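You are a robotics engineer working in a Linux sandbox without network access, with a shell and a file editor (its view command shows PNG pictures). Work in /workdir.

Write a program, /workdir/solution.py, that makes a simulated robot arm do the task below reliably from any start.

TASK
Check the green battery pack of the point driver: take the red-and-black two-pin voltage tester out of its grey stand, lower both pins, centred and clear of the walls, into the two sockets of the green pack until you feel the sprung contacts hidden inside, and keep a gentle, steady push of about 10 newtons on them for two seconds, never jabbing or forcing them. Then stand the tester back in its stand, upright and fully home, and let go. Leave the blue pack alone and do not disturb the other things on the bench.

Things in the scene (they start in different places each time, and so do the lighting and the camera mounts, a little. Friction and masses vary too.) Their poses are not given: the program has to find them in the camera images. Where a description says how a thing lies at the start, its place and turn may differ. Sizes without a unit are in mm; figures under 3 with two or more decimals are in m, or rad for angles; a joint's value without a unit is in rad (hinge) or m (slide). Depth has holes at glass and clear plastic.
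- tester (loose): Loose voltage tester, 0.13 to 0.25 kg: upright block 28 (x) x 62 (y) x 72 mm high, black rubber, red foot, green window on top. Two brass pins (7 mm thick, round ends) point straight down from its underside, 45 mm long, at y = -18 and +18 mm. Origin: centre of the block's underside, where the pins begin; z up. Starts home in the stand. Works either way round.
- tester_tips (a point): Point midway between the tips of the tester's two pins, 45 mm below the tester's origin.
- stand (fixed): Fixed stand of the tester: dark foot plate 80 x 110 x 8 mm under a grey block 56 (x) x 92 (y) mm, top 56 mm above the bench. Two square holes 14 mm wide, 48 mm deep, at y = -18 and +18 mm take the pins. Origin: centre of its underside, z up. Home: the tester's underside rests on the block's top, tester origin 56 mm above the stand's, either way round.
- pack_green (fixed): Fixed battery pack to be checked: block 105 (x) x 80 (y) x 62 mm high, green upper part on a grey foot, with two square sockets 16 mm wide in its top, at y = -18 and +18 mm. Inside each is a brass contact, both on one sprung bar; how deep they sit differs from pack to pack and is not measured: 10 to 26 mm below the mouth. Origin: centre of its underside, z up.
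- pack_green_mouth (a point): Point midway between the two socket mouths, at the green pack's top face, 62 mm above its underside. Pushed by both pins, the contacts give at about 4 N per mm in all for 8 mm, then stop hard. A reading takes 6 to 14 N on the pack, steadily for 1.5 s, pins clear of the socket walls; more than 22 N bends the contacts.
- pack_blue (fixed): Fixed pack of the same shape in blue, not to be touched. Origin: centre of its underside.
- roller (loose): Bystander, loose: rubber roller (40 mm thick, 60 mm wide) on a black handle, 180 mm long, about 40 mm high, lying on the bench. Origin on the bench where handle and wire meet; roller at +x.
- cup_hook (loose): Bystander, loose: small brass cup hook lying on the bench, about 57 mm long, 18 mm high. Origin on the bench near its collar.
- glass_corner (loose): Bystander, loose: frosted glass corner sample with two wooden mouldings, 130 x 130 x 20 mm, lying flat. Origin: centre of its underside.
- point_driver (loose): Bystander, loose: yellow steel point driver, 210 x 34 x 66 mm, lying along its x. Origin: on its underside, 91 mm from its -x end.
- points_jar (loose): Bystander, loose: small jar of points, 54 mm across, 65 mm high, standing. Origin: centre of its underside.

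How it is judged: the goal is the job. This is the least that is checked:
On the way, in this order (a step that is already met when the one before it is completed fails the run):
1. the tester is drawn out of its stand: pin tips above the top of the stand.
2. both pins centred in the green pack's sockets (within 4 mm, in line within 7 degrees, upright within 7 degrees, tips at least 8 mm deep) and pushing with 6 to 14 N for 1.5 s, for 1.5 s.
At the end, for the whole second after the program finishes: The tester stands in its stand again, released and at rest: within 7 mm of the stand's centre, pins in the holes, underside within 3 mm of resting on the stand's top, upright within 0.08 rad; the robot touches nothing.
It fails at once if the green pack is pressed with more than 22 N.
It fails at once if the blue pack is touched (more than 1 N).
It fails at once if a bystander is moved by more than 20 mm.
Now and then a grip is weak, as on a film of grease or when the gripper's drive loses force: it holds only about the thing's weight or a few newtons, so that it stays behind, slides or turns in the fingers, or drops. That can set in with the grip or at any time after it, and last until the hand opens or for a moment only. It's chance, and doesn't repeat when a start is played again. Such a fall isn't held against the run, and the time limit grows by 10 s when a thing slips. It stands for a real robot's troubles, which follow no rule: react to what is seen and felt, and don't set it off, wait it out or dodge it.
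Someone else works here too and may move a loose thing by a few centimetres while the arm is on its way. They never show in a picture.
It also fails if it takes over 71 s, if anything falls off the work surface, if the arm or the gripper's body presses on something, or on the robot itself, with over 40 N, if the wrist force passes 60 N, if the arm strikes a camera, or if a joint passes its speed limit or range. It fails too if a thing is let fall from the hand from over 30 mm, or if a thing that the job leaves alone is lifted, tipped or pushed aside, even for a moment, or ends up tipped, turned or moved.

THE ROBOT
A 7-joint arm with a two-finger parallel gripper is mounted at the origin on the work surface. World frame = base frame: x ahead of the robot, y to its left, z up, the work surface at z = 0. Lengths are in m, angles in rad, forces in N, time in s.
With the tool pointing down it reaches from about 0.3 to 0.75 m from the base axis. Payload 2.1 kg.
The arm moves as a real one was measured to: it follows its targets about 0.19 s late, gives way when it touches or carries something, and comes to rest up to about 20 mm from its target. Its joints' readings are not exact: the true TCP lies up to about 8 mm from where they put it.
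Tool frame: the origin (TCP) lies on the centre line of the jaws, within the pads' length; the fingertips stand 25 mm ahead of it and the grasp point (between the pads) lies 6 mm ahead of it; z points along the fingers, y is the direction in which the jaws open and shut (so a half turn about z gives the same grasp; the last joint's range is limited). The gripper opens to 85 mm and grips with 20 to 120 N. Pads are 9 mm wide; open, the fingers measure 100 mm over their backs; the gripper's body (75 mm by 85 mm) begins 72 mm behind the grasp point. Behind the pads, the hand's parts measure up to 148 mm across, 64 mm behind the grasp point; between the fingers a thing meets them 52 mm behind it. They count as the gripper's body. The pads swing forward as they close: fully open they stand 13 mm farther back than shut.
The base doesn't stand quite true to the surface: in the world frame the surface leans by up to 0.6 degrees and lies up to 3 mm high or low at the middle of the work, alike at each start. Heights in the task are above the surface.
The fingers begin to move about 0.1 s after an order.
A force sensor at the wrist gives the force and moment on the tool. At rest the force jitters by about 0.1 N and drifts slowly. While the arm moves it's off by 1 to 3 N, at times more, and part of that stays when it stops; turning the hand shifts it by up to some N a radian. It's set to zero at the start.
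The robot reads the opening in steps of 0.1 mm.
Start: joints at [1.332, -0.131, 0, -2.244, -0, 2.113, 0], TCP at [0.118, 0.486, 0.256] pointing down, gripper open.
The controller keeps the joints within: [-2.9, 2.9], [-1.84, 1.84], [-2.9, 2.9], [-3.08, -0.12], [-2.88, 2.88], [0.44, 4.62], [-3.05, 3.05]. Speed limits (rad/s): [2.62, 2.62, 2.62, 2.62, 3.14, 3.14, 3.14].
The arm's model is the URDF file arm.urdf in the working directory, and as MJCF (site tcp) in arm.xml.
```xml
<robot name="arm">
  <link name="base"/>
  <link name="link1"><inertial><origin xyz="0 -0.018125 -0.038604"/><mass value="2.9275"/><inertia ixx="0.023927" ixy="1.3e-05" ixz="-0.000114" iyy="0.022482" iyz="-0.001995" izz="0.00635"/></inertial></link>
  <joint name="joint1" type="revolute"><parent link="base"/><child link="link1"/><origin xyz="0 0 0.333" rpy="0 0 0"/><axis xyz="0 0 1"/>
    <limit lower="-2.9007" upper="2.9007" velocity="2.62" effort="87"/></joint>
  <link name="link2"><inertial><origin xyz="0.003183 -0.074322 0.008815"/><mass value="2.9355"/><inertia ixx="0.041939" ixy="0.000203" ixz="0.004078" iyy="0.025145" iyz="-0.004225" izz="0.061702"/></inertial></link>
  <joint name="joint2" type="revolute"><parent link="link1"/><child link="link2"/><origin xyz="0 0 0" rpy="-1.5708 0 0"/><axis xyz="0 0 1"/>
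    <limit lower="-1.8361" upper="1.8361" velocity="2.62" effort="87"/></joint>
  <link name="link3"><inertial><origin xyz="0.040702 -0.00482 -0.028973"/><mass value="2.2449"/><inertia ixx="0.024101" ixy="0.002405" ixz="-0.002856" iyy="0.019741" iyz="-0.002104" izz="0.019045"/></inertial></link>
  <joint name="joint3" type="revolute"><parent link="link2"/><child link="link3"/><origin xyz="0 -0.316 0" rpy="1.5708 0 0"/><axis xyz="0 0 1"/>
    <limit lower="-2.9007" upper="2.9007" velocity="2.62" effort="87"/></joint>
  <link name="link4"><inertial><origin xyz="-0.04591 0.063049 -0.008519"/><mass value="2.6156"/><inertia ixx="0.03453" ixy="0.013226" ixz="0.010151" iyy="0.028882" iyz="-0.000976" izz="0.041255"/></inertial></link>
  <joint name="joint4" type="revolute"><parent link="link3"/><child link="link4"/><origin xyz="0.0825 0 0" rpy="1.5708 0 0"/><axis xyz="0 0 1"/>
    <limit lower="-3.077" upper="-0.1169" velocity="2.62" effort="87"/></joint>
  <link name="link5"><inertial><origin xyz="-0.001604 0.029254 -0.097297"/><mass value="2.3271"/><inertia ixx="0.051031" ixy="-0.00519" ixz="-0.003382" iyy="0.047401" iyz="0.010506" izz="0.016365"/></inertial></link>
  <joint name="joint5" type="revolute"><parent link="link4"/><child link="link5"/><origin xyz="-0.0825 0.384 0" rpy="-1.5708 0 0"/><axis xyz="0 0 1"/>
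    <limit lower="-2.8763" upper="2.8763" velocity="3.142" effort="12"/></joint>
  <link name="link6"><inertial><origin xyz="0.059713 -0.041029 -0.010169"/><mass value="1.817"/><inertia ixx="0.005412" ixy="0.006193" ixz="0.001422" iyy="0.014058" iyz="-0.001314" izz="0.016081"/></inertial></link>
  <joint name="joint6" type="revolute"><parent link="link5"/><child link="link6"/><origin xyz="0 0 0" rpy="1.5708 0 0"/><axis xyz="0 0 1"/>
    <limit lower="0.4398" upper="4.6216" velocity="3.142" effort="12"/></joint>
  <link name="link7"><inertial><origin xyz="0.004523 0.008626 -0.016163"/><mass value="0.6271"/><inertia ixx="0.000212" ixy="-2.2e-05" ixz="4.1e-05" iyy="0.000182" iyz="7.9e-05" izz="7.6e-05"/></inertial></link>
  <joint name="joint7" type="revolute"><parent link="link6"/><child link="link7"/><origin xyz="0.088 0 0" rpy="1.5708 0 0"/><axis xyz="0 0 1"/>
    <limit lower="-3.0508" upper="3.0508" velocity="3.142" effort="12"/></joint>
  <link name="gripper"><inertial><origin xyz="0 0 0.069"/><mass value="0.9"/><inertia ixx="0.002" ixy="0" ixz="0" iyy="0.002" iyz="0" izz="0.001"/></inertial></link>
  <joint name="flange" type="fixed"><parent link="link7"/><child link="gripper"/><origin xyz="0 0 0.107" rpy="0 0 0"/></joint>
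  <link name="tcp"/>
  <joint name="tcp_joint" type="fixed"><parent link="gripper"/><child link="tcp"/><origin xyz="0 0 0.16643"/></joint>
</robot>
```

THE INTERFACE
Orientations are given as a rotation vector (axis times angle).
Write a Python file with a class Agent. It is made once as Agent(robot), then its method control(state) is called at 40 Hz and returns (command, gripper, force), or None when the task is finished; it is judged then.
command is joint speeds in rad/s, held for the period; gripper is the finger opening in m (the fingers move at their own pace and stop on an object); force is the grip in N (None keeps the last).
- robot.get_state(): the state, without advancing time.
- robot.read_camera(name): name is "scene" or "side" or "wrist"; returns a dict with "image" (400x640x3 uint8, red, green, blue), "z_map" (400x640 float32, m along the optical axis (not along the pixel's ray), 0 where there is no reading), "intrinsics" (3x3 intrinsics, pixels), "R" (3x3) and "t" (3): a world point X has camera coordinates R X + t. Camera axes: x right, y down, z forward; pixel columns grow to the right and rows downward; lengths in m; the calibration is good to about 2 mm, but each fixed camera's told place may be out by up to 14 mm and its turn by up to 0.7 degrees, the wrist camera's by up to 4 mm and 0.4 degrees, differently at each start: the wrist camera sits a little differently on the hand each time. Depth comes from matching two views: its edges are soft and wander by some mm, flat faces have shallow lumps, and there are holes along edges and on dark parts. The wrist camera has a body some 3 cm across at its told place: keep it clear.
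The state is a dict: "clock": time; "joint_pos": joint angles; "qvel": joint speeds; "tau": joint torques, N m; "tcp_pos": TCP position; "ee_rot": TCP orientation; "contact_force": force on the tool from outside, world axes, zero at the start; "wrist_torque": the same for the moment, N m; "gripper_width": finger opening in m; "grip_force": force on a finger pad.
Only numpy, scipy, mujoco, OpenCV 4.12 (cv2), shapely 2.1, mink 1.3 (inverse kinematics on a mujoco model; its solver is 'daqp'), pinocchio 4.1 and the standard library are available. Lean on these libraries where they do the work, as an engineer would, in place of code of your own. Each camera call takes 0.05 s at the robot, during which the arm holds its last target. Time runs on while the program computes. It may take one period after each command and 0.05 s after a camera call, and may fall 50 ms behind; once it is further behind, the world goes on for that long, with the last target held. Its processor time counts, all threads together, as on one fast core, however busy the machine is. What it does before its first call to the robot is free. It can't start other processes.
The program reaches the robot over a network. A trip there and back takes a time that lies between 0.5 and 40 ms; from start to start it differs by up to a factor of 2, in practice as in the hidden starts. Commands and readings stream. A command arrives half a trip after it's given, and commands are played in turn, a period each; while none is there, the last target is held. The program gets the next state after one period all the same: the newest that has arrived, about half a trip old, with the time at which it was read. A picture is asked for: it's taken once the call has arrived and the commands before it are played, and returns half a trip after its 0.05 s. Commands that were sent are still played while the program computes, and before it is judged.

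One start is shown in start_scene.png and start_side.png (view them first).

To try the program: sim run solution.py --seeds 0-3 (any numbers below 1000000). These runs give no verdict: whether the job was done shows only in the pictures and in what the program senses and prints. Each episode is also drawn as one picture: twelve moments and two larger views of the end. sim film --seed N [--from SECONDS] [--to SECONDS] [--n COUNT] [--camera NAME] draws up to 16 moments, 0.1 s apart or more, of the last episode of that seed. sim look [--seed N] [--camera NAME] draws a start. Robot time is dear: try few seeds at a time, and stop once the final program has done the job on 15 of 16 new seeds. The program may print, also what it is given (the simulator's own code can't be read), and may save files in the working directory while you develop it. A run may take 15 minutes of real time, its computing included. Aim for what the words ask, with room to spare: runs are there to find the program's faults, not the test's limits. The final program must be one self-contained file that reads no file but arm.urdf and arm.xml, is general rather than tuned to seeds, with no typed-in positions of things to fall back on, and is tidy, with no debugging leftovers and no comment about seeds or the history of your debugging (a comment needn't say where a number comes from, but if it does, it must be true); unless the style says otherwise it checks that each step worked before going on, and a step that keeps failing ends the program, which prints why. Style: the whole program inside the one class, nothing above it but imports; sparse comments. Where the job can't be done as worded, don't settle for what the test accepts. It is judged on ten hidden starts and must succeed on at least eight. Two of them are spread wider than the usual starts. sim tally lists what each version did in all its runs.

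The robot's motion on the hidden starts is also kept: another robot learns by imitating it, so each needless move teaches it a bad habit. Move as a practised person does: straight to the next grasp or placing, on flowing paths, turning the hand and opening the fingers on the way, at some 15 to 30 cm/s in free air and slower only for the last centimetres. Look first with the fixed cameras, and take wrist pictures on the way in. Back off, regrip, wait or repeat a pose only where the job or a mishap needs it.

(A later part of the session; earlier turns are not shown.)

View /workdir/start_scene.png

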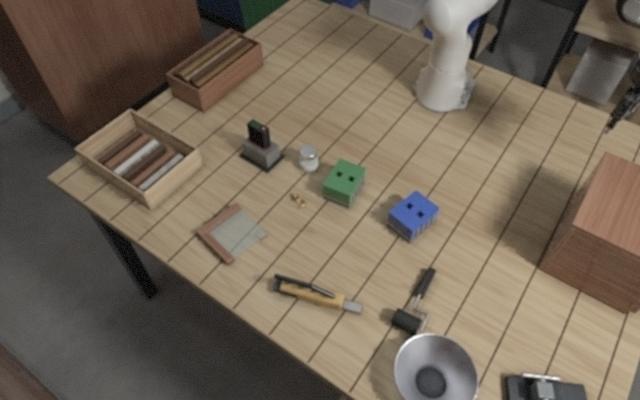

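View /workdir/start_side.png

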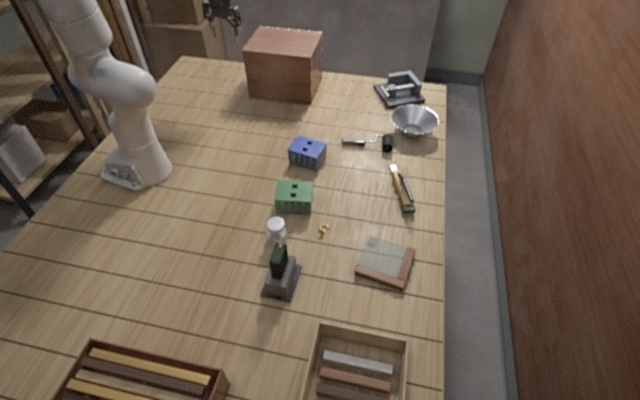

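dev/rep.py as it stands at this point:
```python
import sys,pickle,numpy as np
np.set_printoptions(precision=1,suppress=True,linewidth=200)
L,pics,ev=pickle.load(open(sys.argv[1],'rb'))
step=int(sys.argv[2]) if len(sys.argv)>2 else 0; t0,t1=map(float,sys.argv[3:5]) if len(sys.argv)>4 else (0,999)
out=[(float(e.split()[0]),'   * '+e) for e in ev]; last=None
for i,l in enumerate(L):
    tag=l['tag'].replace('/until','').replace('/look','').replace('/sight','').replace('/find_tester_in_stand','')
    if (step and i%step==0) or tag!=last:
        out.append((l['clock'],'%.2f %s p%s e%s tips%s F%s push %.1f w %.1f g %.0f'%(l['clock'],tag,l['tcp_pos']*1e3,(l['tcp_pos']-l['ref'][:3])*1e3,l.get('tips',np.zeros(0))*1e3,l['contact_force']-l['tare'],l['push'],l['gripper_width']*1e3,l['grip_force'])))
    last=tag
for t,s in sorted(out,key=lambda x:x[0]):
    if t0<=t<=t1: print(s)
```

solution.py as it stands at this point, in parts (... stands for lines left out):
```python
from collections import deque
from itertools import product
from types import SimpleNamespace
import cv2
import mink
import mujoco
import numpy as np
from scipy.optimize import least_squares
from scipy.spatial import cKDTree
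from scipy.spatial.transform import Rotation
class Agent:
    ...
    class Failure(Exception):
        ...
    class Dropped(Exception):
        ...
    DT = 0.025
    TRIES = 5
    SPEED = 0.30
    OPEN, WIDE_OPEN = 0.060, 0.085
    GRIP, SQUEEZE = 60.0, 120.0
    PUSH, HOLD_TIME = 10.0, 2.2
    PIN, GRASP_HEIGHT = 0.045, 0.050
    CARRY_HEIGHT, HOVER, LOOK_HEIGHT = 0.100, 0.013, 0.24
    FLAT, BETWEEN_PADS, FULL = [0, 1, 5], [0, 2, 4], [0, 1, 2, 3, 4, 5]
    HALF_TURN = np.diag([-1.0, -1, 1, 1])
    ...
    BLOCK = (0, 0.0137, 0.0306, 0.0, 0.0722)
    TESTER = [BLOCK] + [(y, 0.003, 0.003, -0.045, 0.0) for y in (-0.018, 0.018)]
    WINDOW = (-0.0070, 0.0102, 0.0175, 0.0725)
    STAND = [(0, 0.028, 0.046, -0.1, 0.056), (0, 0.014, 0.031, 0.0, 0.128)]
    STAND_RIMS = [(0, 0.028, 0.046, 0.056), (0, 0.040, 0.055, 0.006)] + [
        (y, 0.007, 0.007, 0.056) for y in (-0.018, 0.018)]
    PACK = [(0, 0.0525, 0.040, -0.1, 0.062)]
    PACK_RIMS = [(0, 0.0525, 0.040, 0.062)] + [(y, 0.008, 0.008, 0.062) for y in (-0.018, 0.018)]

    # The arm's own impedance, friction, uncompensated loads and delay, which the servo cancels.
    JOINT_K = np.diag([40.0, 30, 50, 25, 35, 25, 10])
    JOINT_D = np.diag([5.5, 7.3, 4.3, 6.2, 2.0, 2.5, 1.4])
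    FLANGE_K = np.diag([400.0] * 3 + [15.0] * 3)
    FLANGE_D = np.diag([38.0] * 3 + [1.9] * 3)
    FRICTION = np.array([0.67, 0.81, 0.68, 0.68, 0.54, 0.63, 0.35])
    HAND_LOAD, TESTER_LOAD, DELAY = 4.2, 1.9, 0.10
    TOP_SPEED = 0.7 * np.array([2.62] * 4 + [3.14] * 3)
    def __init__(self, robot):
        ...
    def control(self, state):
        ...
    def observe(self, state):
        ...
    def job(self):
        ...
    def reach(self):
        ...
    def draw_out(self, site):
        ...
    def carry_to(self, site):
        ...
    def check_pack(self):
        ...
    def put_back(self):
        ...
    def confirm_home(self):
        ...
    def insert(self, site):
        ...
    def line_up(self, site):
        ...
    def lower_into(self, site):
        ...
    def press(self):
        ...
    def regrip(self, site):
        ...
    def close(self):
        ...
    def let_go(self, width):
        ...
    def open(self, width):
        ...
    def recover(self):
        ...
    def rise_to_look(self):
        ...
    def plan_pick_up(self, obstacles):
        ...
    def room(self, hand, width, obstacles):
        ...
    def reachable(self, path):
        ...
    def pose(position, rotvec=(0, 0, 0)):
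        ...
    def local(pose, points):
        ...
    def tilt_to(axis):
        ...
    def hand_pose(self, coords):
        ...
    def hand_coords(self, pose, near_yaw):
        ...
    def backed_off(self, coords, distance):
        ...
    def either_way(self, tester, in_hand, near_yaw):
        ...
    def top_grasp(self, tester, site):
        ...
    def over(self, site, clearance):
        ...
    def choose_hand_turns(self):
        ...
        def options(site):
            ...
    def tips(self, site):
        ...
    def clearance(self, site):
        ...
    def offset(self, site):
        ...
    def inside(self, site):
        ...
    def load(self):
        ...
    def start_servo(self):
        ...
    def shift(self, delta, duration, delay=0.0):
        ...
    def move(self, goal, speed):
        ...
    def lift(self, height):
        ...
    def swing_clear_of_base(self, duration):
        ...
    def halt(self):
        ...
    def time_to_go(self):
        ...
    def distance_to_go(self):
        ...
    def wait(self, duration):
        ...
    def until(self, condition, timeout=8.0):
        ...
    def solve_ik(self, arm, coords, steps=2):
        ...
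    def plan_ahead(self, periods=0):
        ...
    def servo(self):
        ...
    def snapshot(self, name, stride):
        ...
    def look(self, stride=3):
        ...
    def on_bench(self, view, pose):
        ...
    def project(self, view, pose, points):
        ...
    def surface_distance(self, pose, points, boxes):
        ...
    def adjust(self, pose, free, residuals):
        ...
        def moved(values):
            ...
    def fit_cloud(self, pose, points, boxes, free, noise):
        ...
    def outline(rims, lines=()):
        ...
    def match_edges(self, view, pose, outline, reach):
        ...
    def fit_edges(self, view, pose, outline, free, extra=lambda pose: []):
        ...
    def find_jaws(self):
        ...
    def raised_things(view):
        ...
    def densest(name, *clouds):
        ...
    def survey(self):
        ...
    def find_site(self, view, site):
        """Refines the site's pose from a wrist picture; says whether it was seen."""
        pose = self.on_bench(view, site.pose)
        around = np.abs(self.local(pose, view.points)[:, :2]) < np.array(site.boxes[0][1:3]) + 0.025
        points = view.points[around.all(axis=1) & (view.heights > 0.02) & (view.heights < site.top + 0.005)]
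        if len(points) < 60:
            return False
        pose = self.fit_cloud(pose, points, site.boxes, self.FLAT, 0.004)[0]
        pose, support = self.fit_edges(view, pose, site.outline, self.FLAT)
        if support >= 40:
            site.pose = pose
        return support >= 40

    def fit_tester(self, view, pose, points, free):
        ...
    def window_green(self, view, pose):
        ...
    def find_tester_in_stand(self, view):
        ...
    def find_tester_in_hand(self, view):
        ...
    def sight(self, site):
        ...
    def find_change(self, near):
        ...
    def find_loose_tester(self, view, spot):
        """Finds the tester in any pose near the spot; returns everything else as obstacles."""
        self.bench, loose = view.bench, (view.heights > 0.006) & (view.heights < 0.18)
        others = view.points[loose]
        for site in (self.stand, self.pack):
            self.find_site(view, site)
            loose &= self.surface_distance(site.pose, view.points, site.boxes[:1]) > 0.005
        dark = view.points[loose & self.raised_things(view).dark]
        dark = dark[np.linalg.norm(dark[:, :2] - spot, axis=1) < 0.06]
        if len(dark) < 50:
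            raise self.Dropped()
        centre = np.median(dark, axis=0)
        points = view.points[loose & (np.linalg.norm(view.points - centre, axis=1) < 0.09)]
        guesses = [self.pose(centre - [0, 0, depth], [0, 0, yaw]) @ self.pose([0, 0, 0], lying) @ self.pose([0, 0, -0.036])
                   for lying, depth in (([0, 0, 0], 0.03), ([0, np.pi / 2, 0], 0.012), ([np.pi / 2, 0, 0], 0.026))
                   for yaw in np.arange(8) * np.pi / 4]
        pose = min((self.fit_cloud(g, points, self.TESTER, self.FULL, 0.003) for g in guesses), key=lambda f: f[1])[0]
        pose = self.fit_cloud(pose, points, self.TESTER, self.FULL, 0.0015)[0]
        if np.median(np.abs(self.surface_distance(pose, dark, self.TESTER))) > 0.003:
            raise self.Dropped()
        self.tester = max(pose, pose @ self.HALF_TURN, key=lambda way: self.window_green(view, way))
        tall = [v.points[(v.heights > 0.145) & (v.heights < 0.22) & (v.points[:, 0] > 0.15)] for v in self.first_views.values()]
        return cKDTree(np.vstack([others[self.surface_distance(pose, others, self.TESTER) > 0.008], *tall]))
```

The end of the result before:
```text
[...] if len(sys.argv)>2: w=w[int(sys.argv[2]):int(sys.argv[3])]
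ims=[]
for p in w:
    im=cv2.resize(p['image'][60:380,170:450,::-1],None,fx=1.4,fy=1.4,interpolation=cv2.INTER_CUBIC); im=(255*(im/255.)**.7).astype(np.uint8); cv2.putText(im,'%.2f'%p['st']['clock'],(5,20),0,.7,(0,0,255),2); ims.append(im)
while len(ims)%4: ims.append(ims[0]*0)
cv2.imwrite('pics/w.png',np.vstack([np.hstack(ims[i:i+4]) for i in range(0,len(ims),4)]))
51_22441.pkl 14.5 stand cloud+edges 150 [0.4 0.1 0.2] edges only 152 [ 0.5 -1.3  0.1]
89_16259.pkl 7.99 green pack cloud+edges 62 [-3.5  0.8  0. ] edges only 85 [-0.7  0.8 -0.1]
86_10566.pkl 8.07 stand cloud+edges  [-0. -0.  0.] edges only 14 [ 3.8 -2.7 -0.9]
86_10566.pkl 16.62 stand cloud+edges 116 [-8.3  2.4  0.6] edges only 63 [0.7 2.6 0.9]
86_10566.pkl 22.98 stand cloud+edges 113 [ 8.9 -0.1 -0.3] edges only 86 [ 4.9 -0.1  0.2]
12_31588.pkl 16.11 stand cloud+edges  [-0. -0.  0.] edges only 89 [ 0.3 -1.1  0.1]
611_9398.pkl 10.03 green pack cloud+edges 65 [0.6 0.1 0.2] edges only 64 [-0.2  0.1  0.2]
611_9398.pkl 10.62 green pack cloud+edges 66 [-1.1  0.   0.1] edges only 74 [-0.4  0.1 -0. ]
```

```bash
cd /workdir && python - <<'E'
s=open('solution.py').read()
old='''        pose = self.fit_cloud(pose, points, site.boxes, self.FLAT, 0.004)[0]
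        pose, support = self.fit_edges(view, pose, site.outline, self.FLAT)
        if support >= 40:'''
new='''        starts = pose, self.fit_cloud(pose, points, site.boxes, self.FLAT, 0.004)[0]
        fits = [self.fit_edges(view, start, site.outline, self.FLAT) for start in starts]
        pose, support = max(fits, key=lambda fit: fit[1])
        if support >= 40:'''
assert old in s
open('solution.py','w').write(s.replace(old,new))
E
for s in 13 16 23; do sim film --seed $s --from 4 --to 30 --n 12; done
```

```text
picture: /workdir/pics/part_2_13.png
picture: /workdir/pics/part_3_16.png
picture: /workdir/pics/part_4_23.png
```

View /workdir/pics/part_2_13.png

View /workdir/pics/part_3_16.png

View /workdir/pics/part_4_23.png

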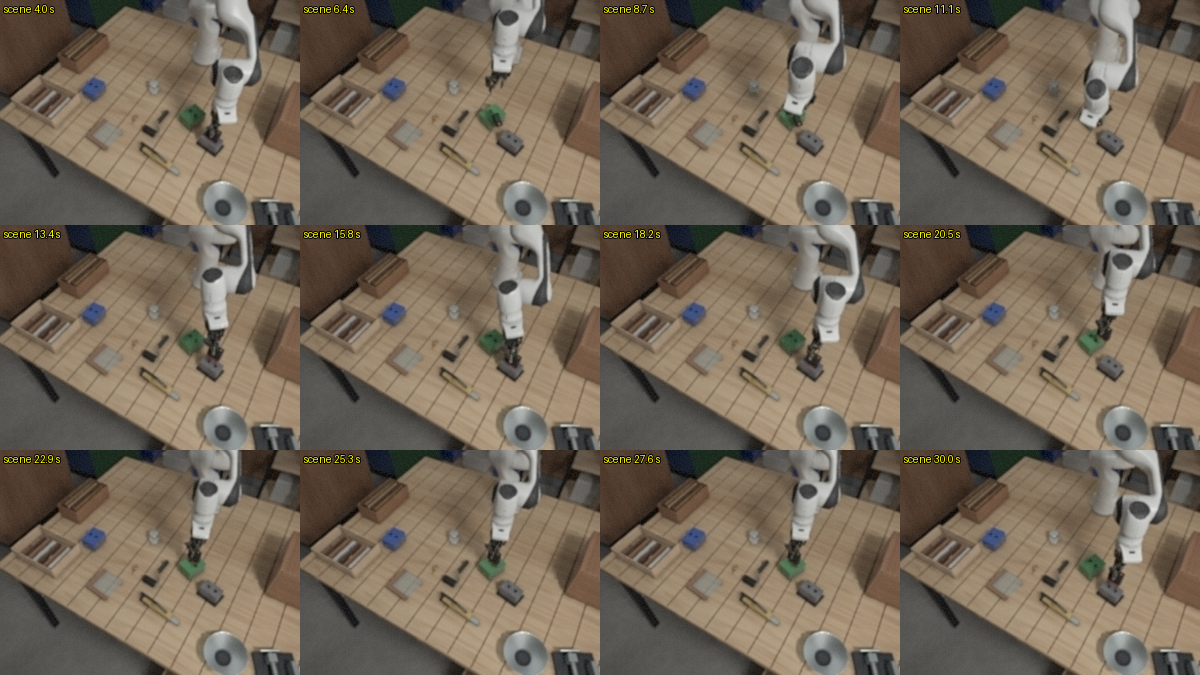

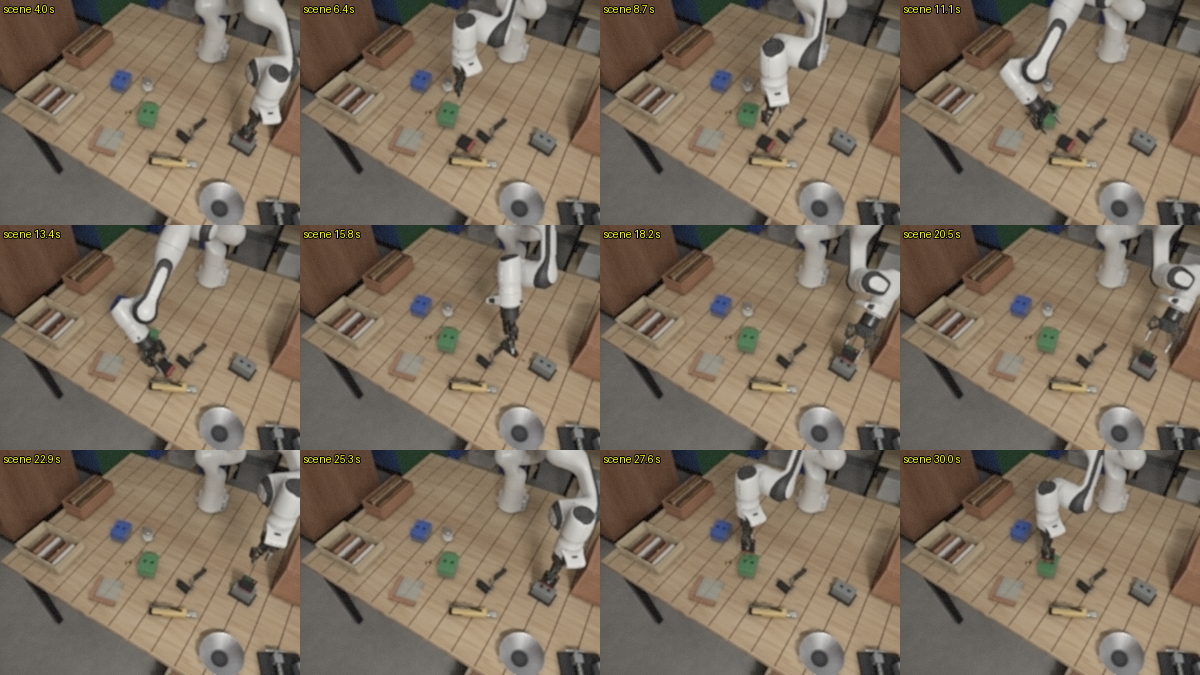

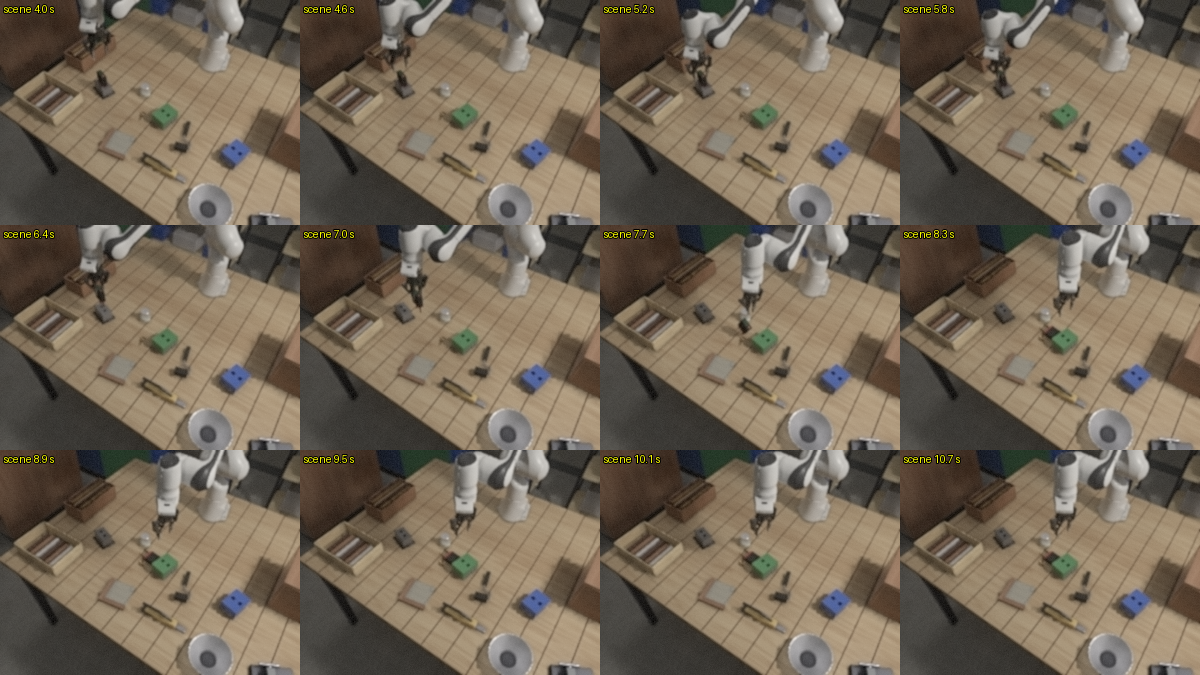

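```bash
cd /workdir && python - <<'E'
s=open('solution.py').read()
def rep(a,b):
    global s
    assert a in s,a
    s=s.replace(a,b)
rep('''        guesses = [self.pose(centre - [0, 0, depth], [0, 0, yaw]) @ self.pose([0, 0, 0], lying) @ self.pose([0, 0, -0.036])
                   for lying, depth in (([0, 0, 0], 0.03), ([0, np.pi / 2, 0], 0.012), ([np.pi / 2, 0, 0], 0.026))
                   for yaw in np.arange(8) * np.pi / 4]
''','''        postures = [self.pose([0, 0, -depth], turn) @ self.pose([0, 0, -0.036])
                    for turn, depth in (([0, 0, 0], 0.03), ([0, np.pi / 2, 0], 0.012), ([np.pi / 2, 0, 0], 0.026))]
        guesses = [self.pose(centre, [0, 0, yaw]) @ posture for posture in postures for yaw in np.arange(8) * np.pi / 4]
''')
rep('''        tall = [v.points[(v.heights > 0.145) & (v.heights < 0.22) & (v.points[:, 0] > 0.15)] for v in self.first_views.values()]
''','''        tall = [first.points[(first.heights > 0.145) & (first.heights < 0.22) & (first.points[:, 0] > 0.15)]
                for first in self.first_views.values()]
''')
rep("    # The arm's own impedance, friction, uncompensated loads and delay, which the servo cancels.","    # Estimates of the arm's impedance, friction, loads and delay, for the servo to cancel.")
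open('solution.py','w').write(s)
E
awk 'length>120{print FILENAME": "FNR": "length}' solution.py; python -m pyflakes solution.py 2>&1 | head; sim run dev/dbg.py --seeds 29-34 | grep -v drawn
```

```text
seed 29: ran (21.77 s, 0.2 s of it while the program computed)
  peaks (forces smoothed over 0.04 s; joint_speed as a share of its limit): {'wrist_N': 8.37, 'joint_speed': 0.33}
  printed:
    The pack is checked and the tester is back in its stand.
    /workdir/data/run_217700_26055.pkl
    stand maxoff [3.5 1.1] depth -46.3 green pack maxoff [1.7 0.6] depth -23.8 Fmax 10.2 grip min 59 stand [ 423.2 -380.1  -12.1] pack [607.8  83.1  -5.5]
    20.37 tester True [179, 180, 36] [ 0.3 -1.2 56.  -0.   0.  -0.3]
seed 30: ran (20.57 s, 0.17 s of it while the program computed)
  peaks (forces smoothed over 0.04 s; joint_speed as a share of its limit): {'wrist_N': 7.95, 'joint_speed': 0.25}
  printed:
    The pack is checked and the tester is back in its stand.
    /workdir/data/run_217704_26057.pkl
    stand maxoff [1.4 1. ] depth -45.0 green pack maxoff [1.6 1.2] depth -16.9 Fmax 10.2 grip min 59 stand [514.8 288.2   4.5] pack [ 554.5 -370.9  -18.4]
    19.21 tester True [168, 169, 31] [-0.8  0.  56.   0.   0.   4.4]
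seed 31: ran (18.82 s, 0.19 s of it while the program computed)
  peaks (forces smoothed over 0.04 s; joint_speed as a share of its limit): {'wrist_N': 8.93, 'joint_speed': 0.24}
  printed:
    The pack is checked and the tester is back in its stand.
    /workdir/data/run_217689_26058.pkl
    stand maxoff [1.2 1.2] depth -45.4 green pack maxoff [1.4 0.4] depth -24.6 Fmax 10.2 grip min 59 stand [533.6 254.5  -2.1] pack [608.4  65.9 -15.5]
    17.45 tester True [153, 152, 39] [ 0.7  0.3 56.   0.   0.   0.3]
seed 32: ran (23.9 s, 0.17 s of it while the program computed)
  peaks (forces smoothed over 0.04 s; joint_speed as a share of its limit): {'wrist_N': 8.44, 'joint_speed': 0.41}
  printed:
    The pack is checked and the tester is back in its stand.
    /workdir/data/run_217710_26056.pkl
    stand maxoff [2.5 2. ] depth -45.5 green pack maxoff [2.  1.2] depth -29.5 Fmax 10.3 grip min 59 stand [ 619.2 -340.1   -9.9] pack [587.4 402.2   7.1]
    22.54 tester True [172, 173, 44] [ 0.5 -1.2 56.   0.   0.  -0. ]
seed 33: ran (18.68 s, 0.18 s of it while the program computed)
  peaks (forces smoothed over 0.04 s; joint_speed as a share of its limit): {'wrist_N': 8.11, 'joint_speed': 0.3}
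  printed:
    The pack is checked and the tester is back in its stand.
    /workdir/data/run_217740_30941.pkl
    stand maxoff [2.5 1.8] depth -45.1 green pack maxoff [1.7 1.1] depth -29.0 Fmax 10.1 grip min 59 stand [418.5 196.7 -13.4] pack [472.7  46.1   1.3]
    17.32 tester True [153, 152, 35] [ 1.1  0.3 56.   0.   0.   0.4]
seed 34: ran (21.98 s, 0.17 s of it while the program computed)
  peaks (forces smoothed over 0.04 s; joint_speed as a share of its limit): {'wrist_N': 8.46, 'joint_speed': 0.3}
  printed:
    The pack is checked and the tester is back in its stand.
    /workdir/data/run_217750_32223.pkl
    stand maxoff [1.9 1.1] depth -46.1 green pack maxoff [1.2 0.6] depth -28.4 Fmax 10.2 grip min 59 stand [ 504.9 -178.5    7.3] pack [439.6 373.1  17.9]
    20.60 tester True [167, 168, 29] [ 1.5 -0.6 56.   0.   0.  -1.2]
6 run
```

```bash
cd /workdir && python dev/rep.py data/run_217704_26057.pkl | grep '\*'; python dev/rep.py data/run_217700_26055.pkl 3 3.5 8
```

```text
   * 2.08 site stand True [87, 90] [516.9 286.4   1.9  -0.3  -1.5   4.6] d [ 7.  -3.5  1.9]
   * 2.08 tester True [87, 90, 25] [ 2.1 -1.1 56.   0.   0.  -1. ]
   * 2.94 site stand True [181, 179] [515.4 287.7   1.2  -0.3  -1.5   4.4] d [-1.5  1.3 -0.6]
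   * 2.94 tester True [181, 179, 31] [-1.3 -0.  56.   0.   0.  -0.2]
   * 4.48 held False jaw -0.3 [49] [   1.2   -1.    52.1 -179.9   -0.5   89.8] [ 1.3 -1.4 97.1]
   * 5.30 held False jaw -0.3 [49] [   1.2   -0.9   52.  -179.8   -0.5   89.7] [ 1.4 -1.4 97. ]
   * 5.99 held False jaw -0.3 [54] [   1.2   -0.8   52.  -179.8   -0.5   89.8] [ 1.3 -1.2 97. ]
   * 6.67 held False jaw -0.3 [44] [   1.2   -0.8   52.  -179.9   -0.4   89.8] [ 1.3 -1.1 97. ]
   * 7.08 held False jaw -0.3 [47] [   1.2   -0.7   52.  -179.9   -0.3   89.9] [ 1.3 -0.9 97. ]
   * 7.08 site green pack True [18, 124] [ 556.1 -372.6    4.6   -0.8   -1.6  -18.3] d [ 5.3 -9.1  4.6] tips [-13.6  29.4  38.1]
   * 7.44 held False jaw -0.3 [51] [   1.3   -0.7   52.  -179.9   -0.3   89.8] [ 1.3 -0.9 97. ]
   * 7.44 site green pack True [110, 111] [ 555.6 -372.3    4.    -0.9   -1.5  -18.3] d [-0.4  0.3 -0.6] tips [ 0.4  2.2 24.6]
   * 9.30 held False jaw -0.3 [50] [   1.2   -0.7   52.  -180.    -0.3   89.8] [ 1.2 -0.9 97. ]
   * 9.30 site green pack True [86, 87] [ 555.  -371.     4.    -0.9   -1.5  -18.3] d [-0.6  1.3  0. ] tips [  0.9  -0.7 -15. ]
   * 12.26 held False jaw -0.3 [58] [  1.   -0.7  51.9 179.9  -0.3  89.8] [ 0.9 -0.9 96.9]
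   * 12.26 site green pack True [91, 90] [ 554.5 -370.9    3.8   -0.8   -1.5  -18.4] d [-0.5  0.2 -0.3] tips [  0.5  -0.8 -16.6]
   * 13.22 held False jaw -0.3 [47] [  1.1  -0.7  51.9 179.9  -0.3  89.8] [ 1.  -0.9 96.9]
   * 13.90 held False jaw -0.3 [46] [  1.1  -0.7  51.9 179.9  -0.2  89.8] [ 1.  -0.8 96.9]
   * 14.58 held False jaw -0.3 [51] [  1.2  -0.7  51.9 180.   -0.3  89.7] [ 1.2 -0.9 96.9]
   * 15.27 held False jaw -0.3 [54] [   1.2   -0.7   51.9 -180.    -0.3   89.7] [ 1.3 -1.  96.9]
   * 15.73 held False jaw -0.3 [53] [   1.3   -0.7   52.  -179.9   -0.3   89.7] [ 1.4 -1.  97. ]
   * 15.73 site stand True [83, 84] [515.8 287.9   1.1  -0.4  -1.6   4.3] d [ 0.5  0.2 -0.1] tips [  0.  -23.8  46.8]
   * 16.27 held False jaw -0.3 [44] [   1.2   -0.7   52.  -179.9   -0.3   89.7] [ 1.3 -1.  97. ]
   * 16.27 site stand True [147, 141] [515.3 288.1   1.4  -0.3  -1.6   4.3] d [-0.6  0.2  0.4] tips [ 2.   0.8 19.1]
   * 18.12 held False jaw -0.3 [51] [   1.2   -0.8   52.  -179.9   -0.4   89.7] [ 1.3 -1.2 97. ]
   * 18.12 site stand True [135, 135] [513.8 288.5   1.6  -0.3  -1.5   4.4] d [-1.4  0.4  0.2] tips [  0.7   0.6 -44.6]
   * 19.21 site stand True [168, 169] [514.8 288.2   1.3  -0.3  -1.5   4.5] d [ 0.9 -0.3 -0.3]
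   * 19.21 tester True [168, 169, 31] [-0.8  0.  56.   0.   0.   4.4]
3.50 reach/confirm_home p[ 420.9 -310.9  255.2] e[-2.1 36.9  3.4] tips[] F[-2.2 -0.5  0.3] push 0.0 w 60.0 g 0
3.52 reach p[ 421.4 -318.1  255.3] e[-2.6 43.2  3.4] tips[] F[-1.5 -0.3  0.9] push 0.0 w 60.0 g 0
   * 3.59 site stand True [136, 161] [ 424.4 -382.    10.    -0.8   -1.3  -12.3] d [ 0.2 -6.  10. ]
   * 3.59 tester True [136, 161, 18] [ 3.   0.4 56.   0.   0.  -0.2]
3.64 reach p[ 423.2 -347.8  255.5] e[-1.2 19.9  3.9] tips[] F[ 0.3 -0.7  1.5] push 0.0 w 60.0 g 0
3.72 reach p[ 424.  -361.3  255.4] e[-0.7 12.3  5. ] tips[] F[-1.6 -0.4  0.3] push 0.0 w 60.0 g 0
3.79 reach p[ 424.7 -370.4  254.9] e[-0.2  5.5  7.6] tips[] F[ 0.2 -0.2  0.9] push 0.0 w 60.0 g 0
3.87 reach p[ 424.8 -375.1  253. ] e[-0.3  1.4 11.2] tips[] F[ 0.5 -0.6  0.7] push 0.0 w 60.0 g 0
3.94 reach p[ 424.8 -376.8  249.1] e[-0.3 -0.1 15.4] tips[] F[-0.1 -0.2 -0.3] push 0.0 w 60.0 g 0
4.02 reach p[ 425.4 -377.6  242.9] e[ 0.2 -0.6 19.4] tips[] F[ 0.1 -0.5  1. ] push 0.0 w 60.0 g 0
4.09 reach p[ 426.  -378.1  234.1] e[ 0.7 -0.7 22.2] tips[] F[ 0.3 -0.2  0.5] push 0.0 w 60.0 g 0
4.17 reach p[ 426.1 -378.5  223.2] e[ 0.8 -0.7 23.3] tips[] F[0.6 0.4 0.5] push 0.0 w 60.0 g 0
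4.24 reach p[ 426.2 -378.8  211.3] e[ 0.7 -0.6 23.4] tips[] F[0.1 0.2 0.2] push 0.0 w 60.0 g 0
4.32 reach p[ 426.2 -379.3  199.4] e[ 0.6 -0.6 27.4] tips[] F[0.7 0.4 1.2] push 0.0 w 60.0 g 0
4.34 close p[ 426.3 -379.4  195.4] e[ 0.6 -0.5 31.5] tips[] F[-0.5  0.4  0.4] push 0.0 w 60.0 g 0
   * 4.41 site stand True [175, 173] [ 423.4 -380.8    8.9   -0.8   -1.2  -12.1] d [-1.   1.2 -1. ]
   * 4.41 tester True [175, 173, 27] [-3.   0.  56.   0.   0.   0.1]
4.46 close p[ 426.6 -380.3  176.9] e[ 1.  -1.1 21. ] tips[] F[-0.8  0.1 -0.6] push 0.0 w 60.0 g 0
4.53 close p[ 426.5 -380.4  165.6] e[ 1.9 -1.3 21.4] tips[] F[ 0.3 -0.7 -0.6] push 0.0 w 60.0 g 0
4.61 close p[ 426.4 -380.8  154.8] e[ 3.8 -2.  21.2] tips[] F[ 0.5  0.2 -0.3] push 0.0 w 60.0 g 0
4.68 close p[ 425.3 -380.7  144.2] e[ 4.8 -2.3 19. ] tips[] F[-0.1 -0.2 -0.8] push 0.0 w 60.0 g 0
4.76 close p[ 423.2 -380.1  134.3] e[ 3.8 -1.9 14.9] tips[] F[-0.  -0.8 -0.5] push 0.0 w 60.0 g 0
4.83 close p[ 421.4 -379.4  126.5] e[ 2.2 -1.2 10.2] tips[] F[-0.6  0.6 -1.1] push 0.0 w 60.0 g 0
4.91 close p[ 420.7 -379.3  121.4] e[ 1.4 -1.   6.3] tips[] F[-0.2  0.2 -0.2] push 0.0 w 60.0 g 0
4.93 close/wait p[ 420.6 -379.3  120.3] e[ 1.4 -1.   5.4] tips[] F[-0.1  0.2 -0.1] push 0.0 w 60.0 g 0
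4.98 close/wait p[ 420.7 -379.4  118.9] e[ 1.4 -1.1  4. ] tips[] F[-0.   0.3 -0.3] push 0.0 w 60.0 g 0
5.06 close/wait p[ 420.7 -379.4  118.1] e[ 1.4 -1.1  3.2] tips[] F[ 0.2  0.2 -0.2] push 0.0 w 58.6 g 0
5.08 close p[ 420.7 -379.3  118. ] e[ 1.4 -1.1  3.2] tips[] F[ 0.1  0.1 -0.2] push 0.0 w 55.3 g 0
5.13 close p[ 420.7 -379.3  118. ] e[ 1.4 -1.1  3.1] tips[] F[ 0.1  0.3 -0. ] push 0.0 w 47.8 g 0
5.21 close p[ 420.5 -379.2  117.8] e[ 1.2 -0.9  2.9] tips[] F[0.3 0.4 0.1] push 0.0 w 36.6 g 0
5.28 draw_out p[ 420.6 -379.2  117.6] e[ 1.3 -0.9  2.8] tips[ -1.3   0.  -45. ] F[-2.   1.2  5. ] push 0.0 w 26.3 g 60
5.36 draw_out p[ 420.6 -379.2  117.8] e[ 1.4 -1.   2.6] tips[ -1.2  -0.  -44.8] F[0.3 0.6 2.7] push 0.0 w 26.2 g 59
5.43 draw_out p[ 420.6 -379.2  117.8] e[ 1.4 -1.   1.3] tips[ -1.2   0.  -44.9] F[0.2 0.7 2.1] push 0.0 w 26.2 g 59
5.51 draw_out p[ 420.7 -379.3  117.9] e[ 1.4 -1.  -1.5] tips[ -1.1  -0.  -44.7] F[ 0.6  0.4 -1.1] push 0.0 w 26.2 g 59
5.58 draw_out p[ 420.3 -379.   118.1] e[ 1.  -0.7 -6.1] tips[ -1.7   0.3 -44.6] F[ 0.5 -0.  -2.3] push 0.0 w 26.2 g 59
5.66 draw_out p[ 419.4 -378.3  119.5] e[  0.1  -0.1 -11.1] tips[ -3.    0.8 -43.1] F[-0.2  0.6 -2.8] push 0.0 w 26.2 g 59
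5.73 draw_out p[ 419.  -378.   123.7] e[ -0.3   0.3 -15. ] tips[ -3.5   1.1 -38.9] F[-0.3  0.  -3.1] push 0.0 w 26.2 g 59
5.81 draw_out p[ 419.3 -378.3  131. ] e[  0.   -0.  -16.4] tips[ -2.9   0.7 -31.5] F[ 1.   0.4 -2.9] push 0.0 w 26.2 g 59
   * 5.92 held False jaw -0.7 [54] [   1.9   -0.1   54.  -179.7    0.5   90.5] [ 2.1  0.3 99. ]
5.95 draw_out p[ 420.1 -379.1  149.9] e[  0.8  -0.8 -15.4] tips[ -0.2   1.  -14. ] F[ 0.9  1.3 -1.9] push 0.0 w 26.2 g 59
6.03 draw_out p[ 420.3 -379.3  160. ] e[  1.   -1.  -14.3] tips[ 0.3  0.6 -4. ] F[-0.   0.2 -1.5] push 0.0 w 26.2 g 59
6.08 carry_to/wait p[ 420.1 -379.1  166.1] e[  0.8  -0.9 -14. ] tips[0.2 0.6 2.2] F[-0.1  1.4 -1.7] push 0.0 w 26.2 g 59
6.10 carry_to/wait p[ 420.  -379.   169.2] e[  0.7  -0.9 -13.7] tips[0.2 0.6 5.2] F[-0.6  0.6 -2.1] push 0.0 w 26.2 g 59
6.17 carry_to/wait p[ 419.8 -378.9  178.1] e[ -0.   -2.  -12.3] tips[ 0.1  0.6 14.2] F[-0.   0.3 -1.9] push 0.0 w 26.2 g 59
6.25 carry_to/wait p[ 420.  -378.6  186.6] e[-1.6 -5.9 -9.7] tips[ 0.4  0.7 22.7] F[-0.3 -0.2 -1.7] push 0.0 w 26.2 g 59
6.33 carry_to/wait p[ 420.7 -376.9  193.8] e[ -4.2 -12.2  -6.5] tips[ 1.   2.5 29.9] F[-0.2 -0.4 -1.4] push 0.0 w 26.2 g 59
6.40 carry_to/wait p[ 422.8 -371.9  199.3] e[ -7.2 -19.5  -3.2] tips[ 2.   7.8 35.5] F[ 0.4 -1.3 -2.2] push 0.0 w 26.2 g 59
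6.47 carry_to/wait p[ 427.1 -362.6  203.1] e[ -9.6 -26.4  -0.2] tips[ 4.3 17.8 39.3] F[-0.8 -2.3 -2. ] push 0.0 w 26.2 g 59
6.55 carry_to/wait p[ 433.6 -348.8  204.9] e[-11.1 -31.7   1.7] tips[ 7.9 32.6 41.3] F[ 0.5 -0.8 -2.3] push 0.0 w 26.2 g 59
6.62 carry_to/wait p[ 441.2 -330.9  205.2] e[-12.  -34.1   2.3] tips[11.3 52.  41.8] F[-0.7 -0.4 -2.9] push 0.0 w 26.2 g 59
6.67 carry_to p[ 446.8 -317.5  205.1] e[-14.9 -41.1   2.3] tips[13.8 66.3 41.8] F[-0.6  1.5 -2.5] push 0.0 w 26.2 g 59
6.70 carry_to/wait p[ 449.6 -310.7  205. ] e[-20.5 -54.6   2.4] tips[18.8 93.7 41.7] F[ 0.3  2.  -1.9] push 0.0 w 26.2 g 59
   * 6.77 held False jaw -0.7 [47] [   2.1   -0.1   54.1 -179.4    0.5   90.6] [ 2.5  0.3 99.1]
6.84 carry_to/wait p[ 466.1 -271.6  204.6] e[-12.5 -36.    2.3] tips[ 22.8 115.7  41.8] F[ 1.1  3.6 -1.8] push 0.0 w 26.2 g 59
6.92 carry_to/wait p[ 474.2 -252.1  204.6] e[-12.9 -36.9   2.4] tips[ 26.5 136.5  42. ] F[ 1.2  2.1 -0.8] push 0.0 w 26.2 g 59
6.99 carry_to/wait p[ 483.1 -231.5  204.4] e[-12.5 -36.6   2.5] tips[ 30.7 158.6  42.1] F[-0.1  1.5 -1.7] push 0.0 w 26.2 g 59
7.07 carry_to/wait p[ 492.4 -209.9  204.3] e[-11.7 -35.5   2.6] tips[ 35.3 181.7  42.2] F[-0.3  0.8 -1. ] push 0.0 w 26.2 g 59
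7.14 carry_to/wait p[ 500.6 -188.1  204.1] e[-11.9 -34.    2.6] tips[ 38.5 204.9  42.3] F[ 0.6  0.7 -2.1] push 0.0 w 26.2 g 59
7.22 carry_to/wait p[ 508.1 -166.9  204. ] e[-13.  -33.2   2.8] tips[ 41.1 227.2  42.5] F[-0.8  1.4 -1.9] push 0.0 w 26.2 g 59
7.29 carry_to/wait p[ 516.  -146.7  204.4] e[-13.5 -33.5   3.3] tips[ -82.  -227.2   43.3] F[-0.7  1.1 -2.3] push 0.0 w 26.2 g 59
7.37 carry_to p[ 524.5 -127.   204.7] e[-16.3 -41.    3.9] tips[ -74.3 -207.1   43.6] F[ 0.5  2.  -1.8] push 0.0 w 26.2 g 59
   * 7.46 held False jaw -0.7 [43] [   2.1   -0.2   54.1 -179.3    0.4   90.5] [ 2.7  0.2 99.1]
7.51 carry_to p[541.  -88.7 204.5] e[-11.1 -29.9   4. ] tips[ -59.6 -168.    43.3] F[-0.1 -0.2 -0.8] push 0.0 w 26.2 g 59
7.58 carry_to p[549.  -69.3 203.8] e[-11.6 -30.8   3.6] tips[ -52.6 -148.2   42.7] F[ 0.4  0.7 -1.8] push 0.0 w 26.2 g 59
7.66 carry_to p[556.6 -50.9 203.3] e[-12.5 -32.8   3.2] tips[ -45.9 -129.5   42.2] F[-2.1 -0.4 -2.4] push 0.0 w 26.2 g 59
7.73 carry_to p[564.7 -31.8 203.1] e[-12.9 -34.1   3.3] tips[ -38.7 -110.1   42. ] F[-2.6 -2.7 -2.5] push 0.0 w 26.2 g 59
7.81 carry_to p[573.3 -11.5 203.3] e[-12.7 -33.9   3.7] tips[-31.  -89.5  42.2] F[-1.4  0.2 -1.2] push 0.0 w 26.2 g 59
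7.88 carry_to p[582.    9.6 203.4] e[-11.6 -31.1   4. ] tips[-23.2 -68.1  42.3] F[ 0.6  1.2 -2.5] push 0.0 w 26.2 g 59
7.96 carry_to p[590.2  29.9 203.4] e[ -9.6 -25.8   4.2] tips[-15.9 -47.5  42.3] F[-1.1  0.2 -2.5] push 0.0 w 26.2 g 59
```

```bash
cd /workdir && md5sum solution.py; sim run solution.py --seeds 35-39
```

```text
5fbf3c3de9946cbd1c7e284e2fed1a2f  solution.py
seed 35: ran (20.27 s, 0.09 s of it while the program computed)
  peaks (forces smoothed over 0.04 s; joint_speed as a share of its limit): {'wrist_N': 8.0, 'joint_speed': 0.36}
  printed:
    The pack is checked and the tester is back in its stand.
seed 36: ran (19.47 s, 0.12 s of it while the program computed)
  peaks (forces smoothed over 0.04 s; joint_speed as a share of its limit): {'wrist_N': 9.15, 'joint_speed': 0.29}
  printed:
    The pack is checked and the tester is back in its stand.
seed 37: ran (19.71 s, 0.07 s of it while the program computed)
  peaks (forces smoothed over 0.04 s; joint_speed as a share of its limit): {'wrist_N': 8.58, 'joint_speed': 0.38}
  printed:
    The pack is checked and the tester is back in its stand.
seed 38: ran (23.13 s, 0.15 s of it while the program computed)
  peaks (forces smoothed over 0.04 s; joint_speed as a share of its limit): {'wrist_N': 8.97, 'joint_speed': 0.34}
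  printed:
    The pack is checked and the tester is back in its stand.
seed 39: ran (19.31 s, 0.09 s of it while the program computed)
  peaks (forces smoothed over 0.04 s; joint_speed as a share of its limit): {'wrist_N': 8.33, 'joint_speed': 0.35}
  printed:
    The pack is checked and the tester is back in its stand.
seed 35 drawn, picture: /workdir/pics/film_49_35.png
seed 36 drawn, picture: /workdir/pics/film_49_36.png
seed 37 drawn, picture: /workdir/pics/film_49_37.png
seed 38 drawn, picture: /workdir/pics/film_49_38.png
seed 39 drawn, picture: /workdir/pics/film_49_39.png
5 run
```

View /workdir/pics/film_49_38.png

```bash
cd /workdir && sim run solution.py --seeds 40-44
```

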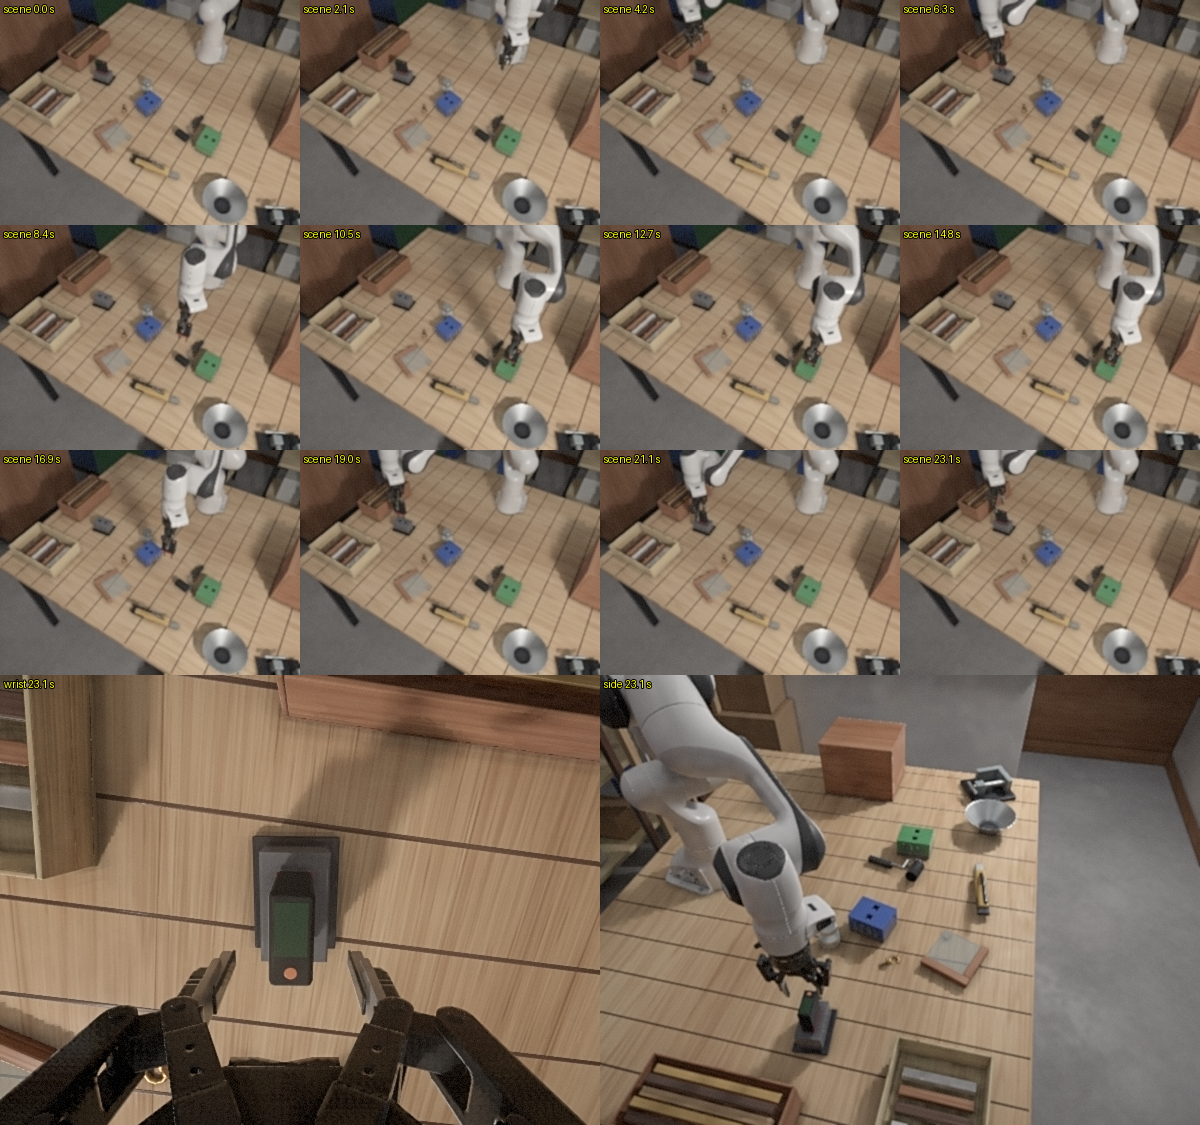

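```text
seed 40: ran (18.9 s, 0.16 s of it while the program computed)
  peaks (forces smoothed over 0.04 s; joint_speed as a share of its limit): {'wrist_N': 8.81, 'joint_speed': 0.44}
  printed:
    The pack is checked and the tester is back in its stand.
seed 41: ran (21.08 s, 0.12 s of it while the program computed)
  peaks (forces smoothed over 0.04 s; joint_speed as a share of its limit): {'wrist_N': 8.75, 'joint_speed': 0.29}
  printed:
    The pack is checked and the tester is back in its stand.
seed 42: ran (20.89 s, 0.11 s of it while the program computed)
  peaks (forces smoothed over 0.04 s; joint_speed as a share of its limit): {'wrist_N': 8.07, 'joint_speed': 0.3}
  printed:
    The pack is checked and the tester is back in its stand.
seed 43: ran (19.07 s, 0.11 s of it while the program computed)
  peaks (forces smoothed over 0.04 s; joint_speed as a share of its limit): {'wrist_N': 9.14, 'joint_speed': 0.32}
  printed:
    The pack is checked and the tester is back in its stand.
seed 44: ran (19.39 s, 0.09 s of it while the program computed)
  peaks (forces smoothed over 0.04 s; joint_speed as a share of its limit): {'wrist_N': 8.87, 'joint_speed': 0.32}
  printed:
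    The pack is checked and the tester is back in its stand.
seed 40 drawn, picture: /workdir/pics/film_54_40.png
seed 41 drawn, picture: /workdir/pics/film_54_41.png
seed 42 drawn, picture: /workdir/pics/film_54_42.png
seed 43 drawn, picture: /workdir/pics/film_54_43.png
seed 44 drawn, picture: /workdir/pics/film_54_44.png
5 run
```

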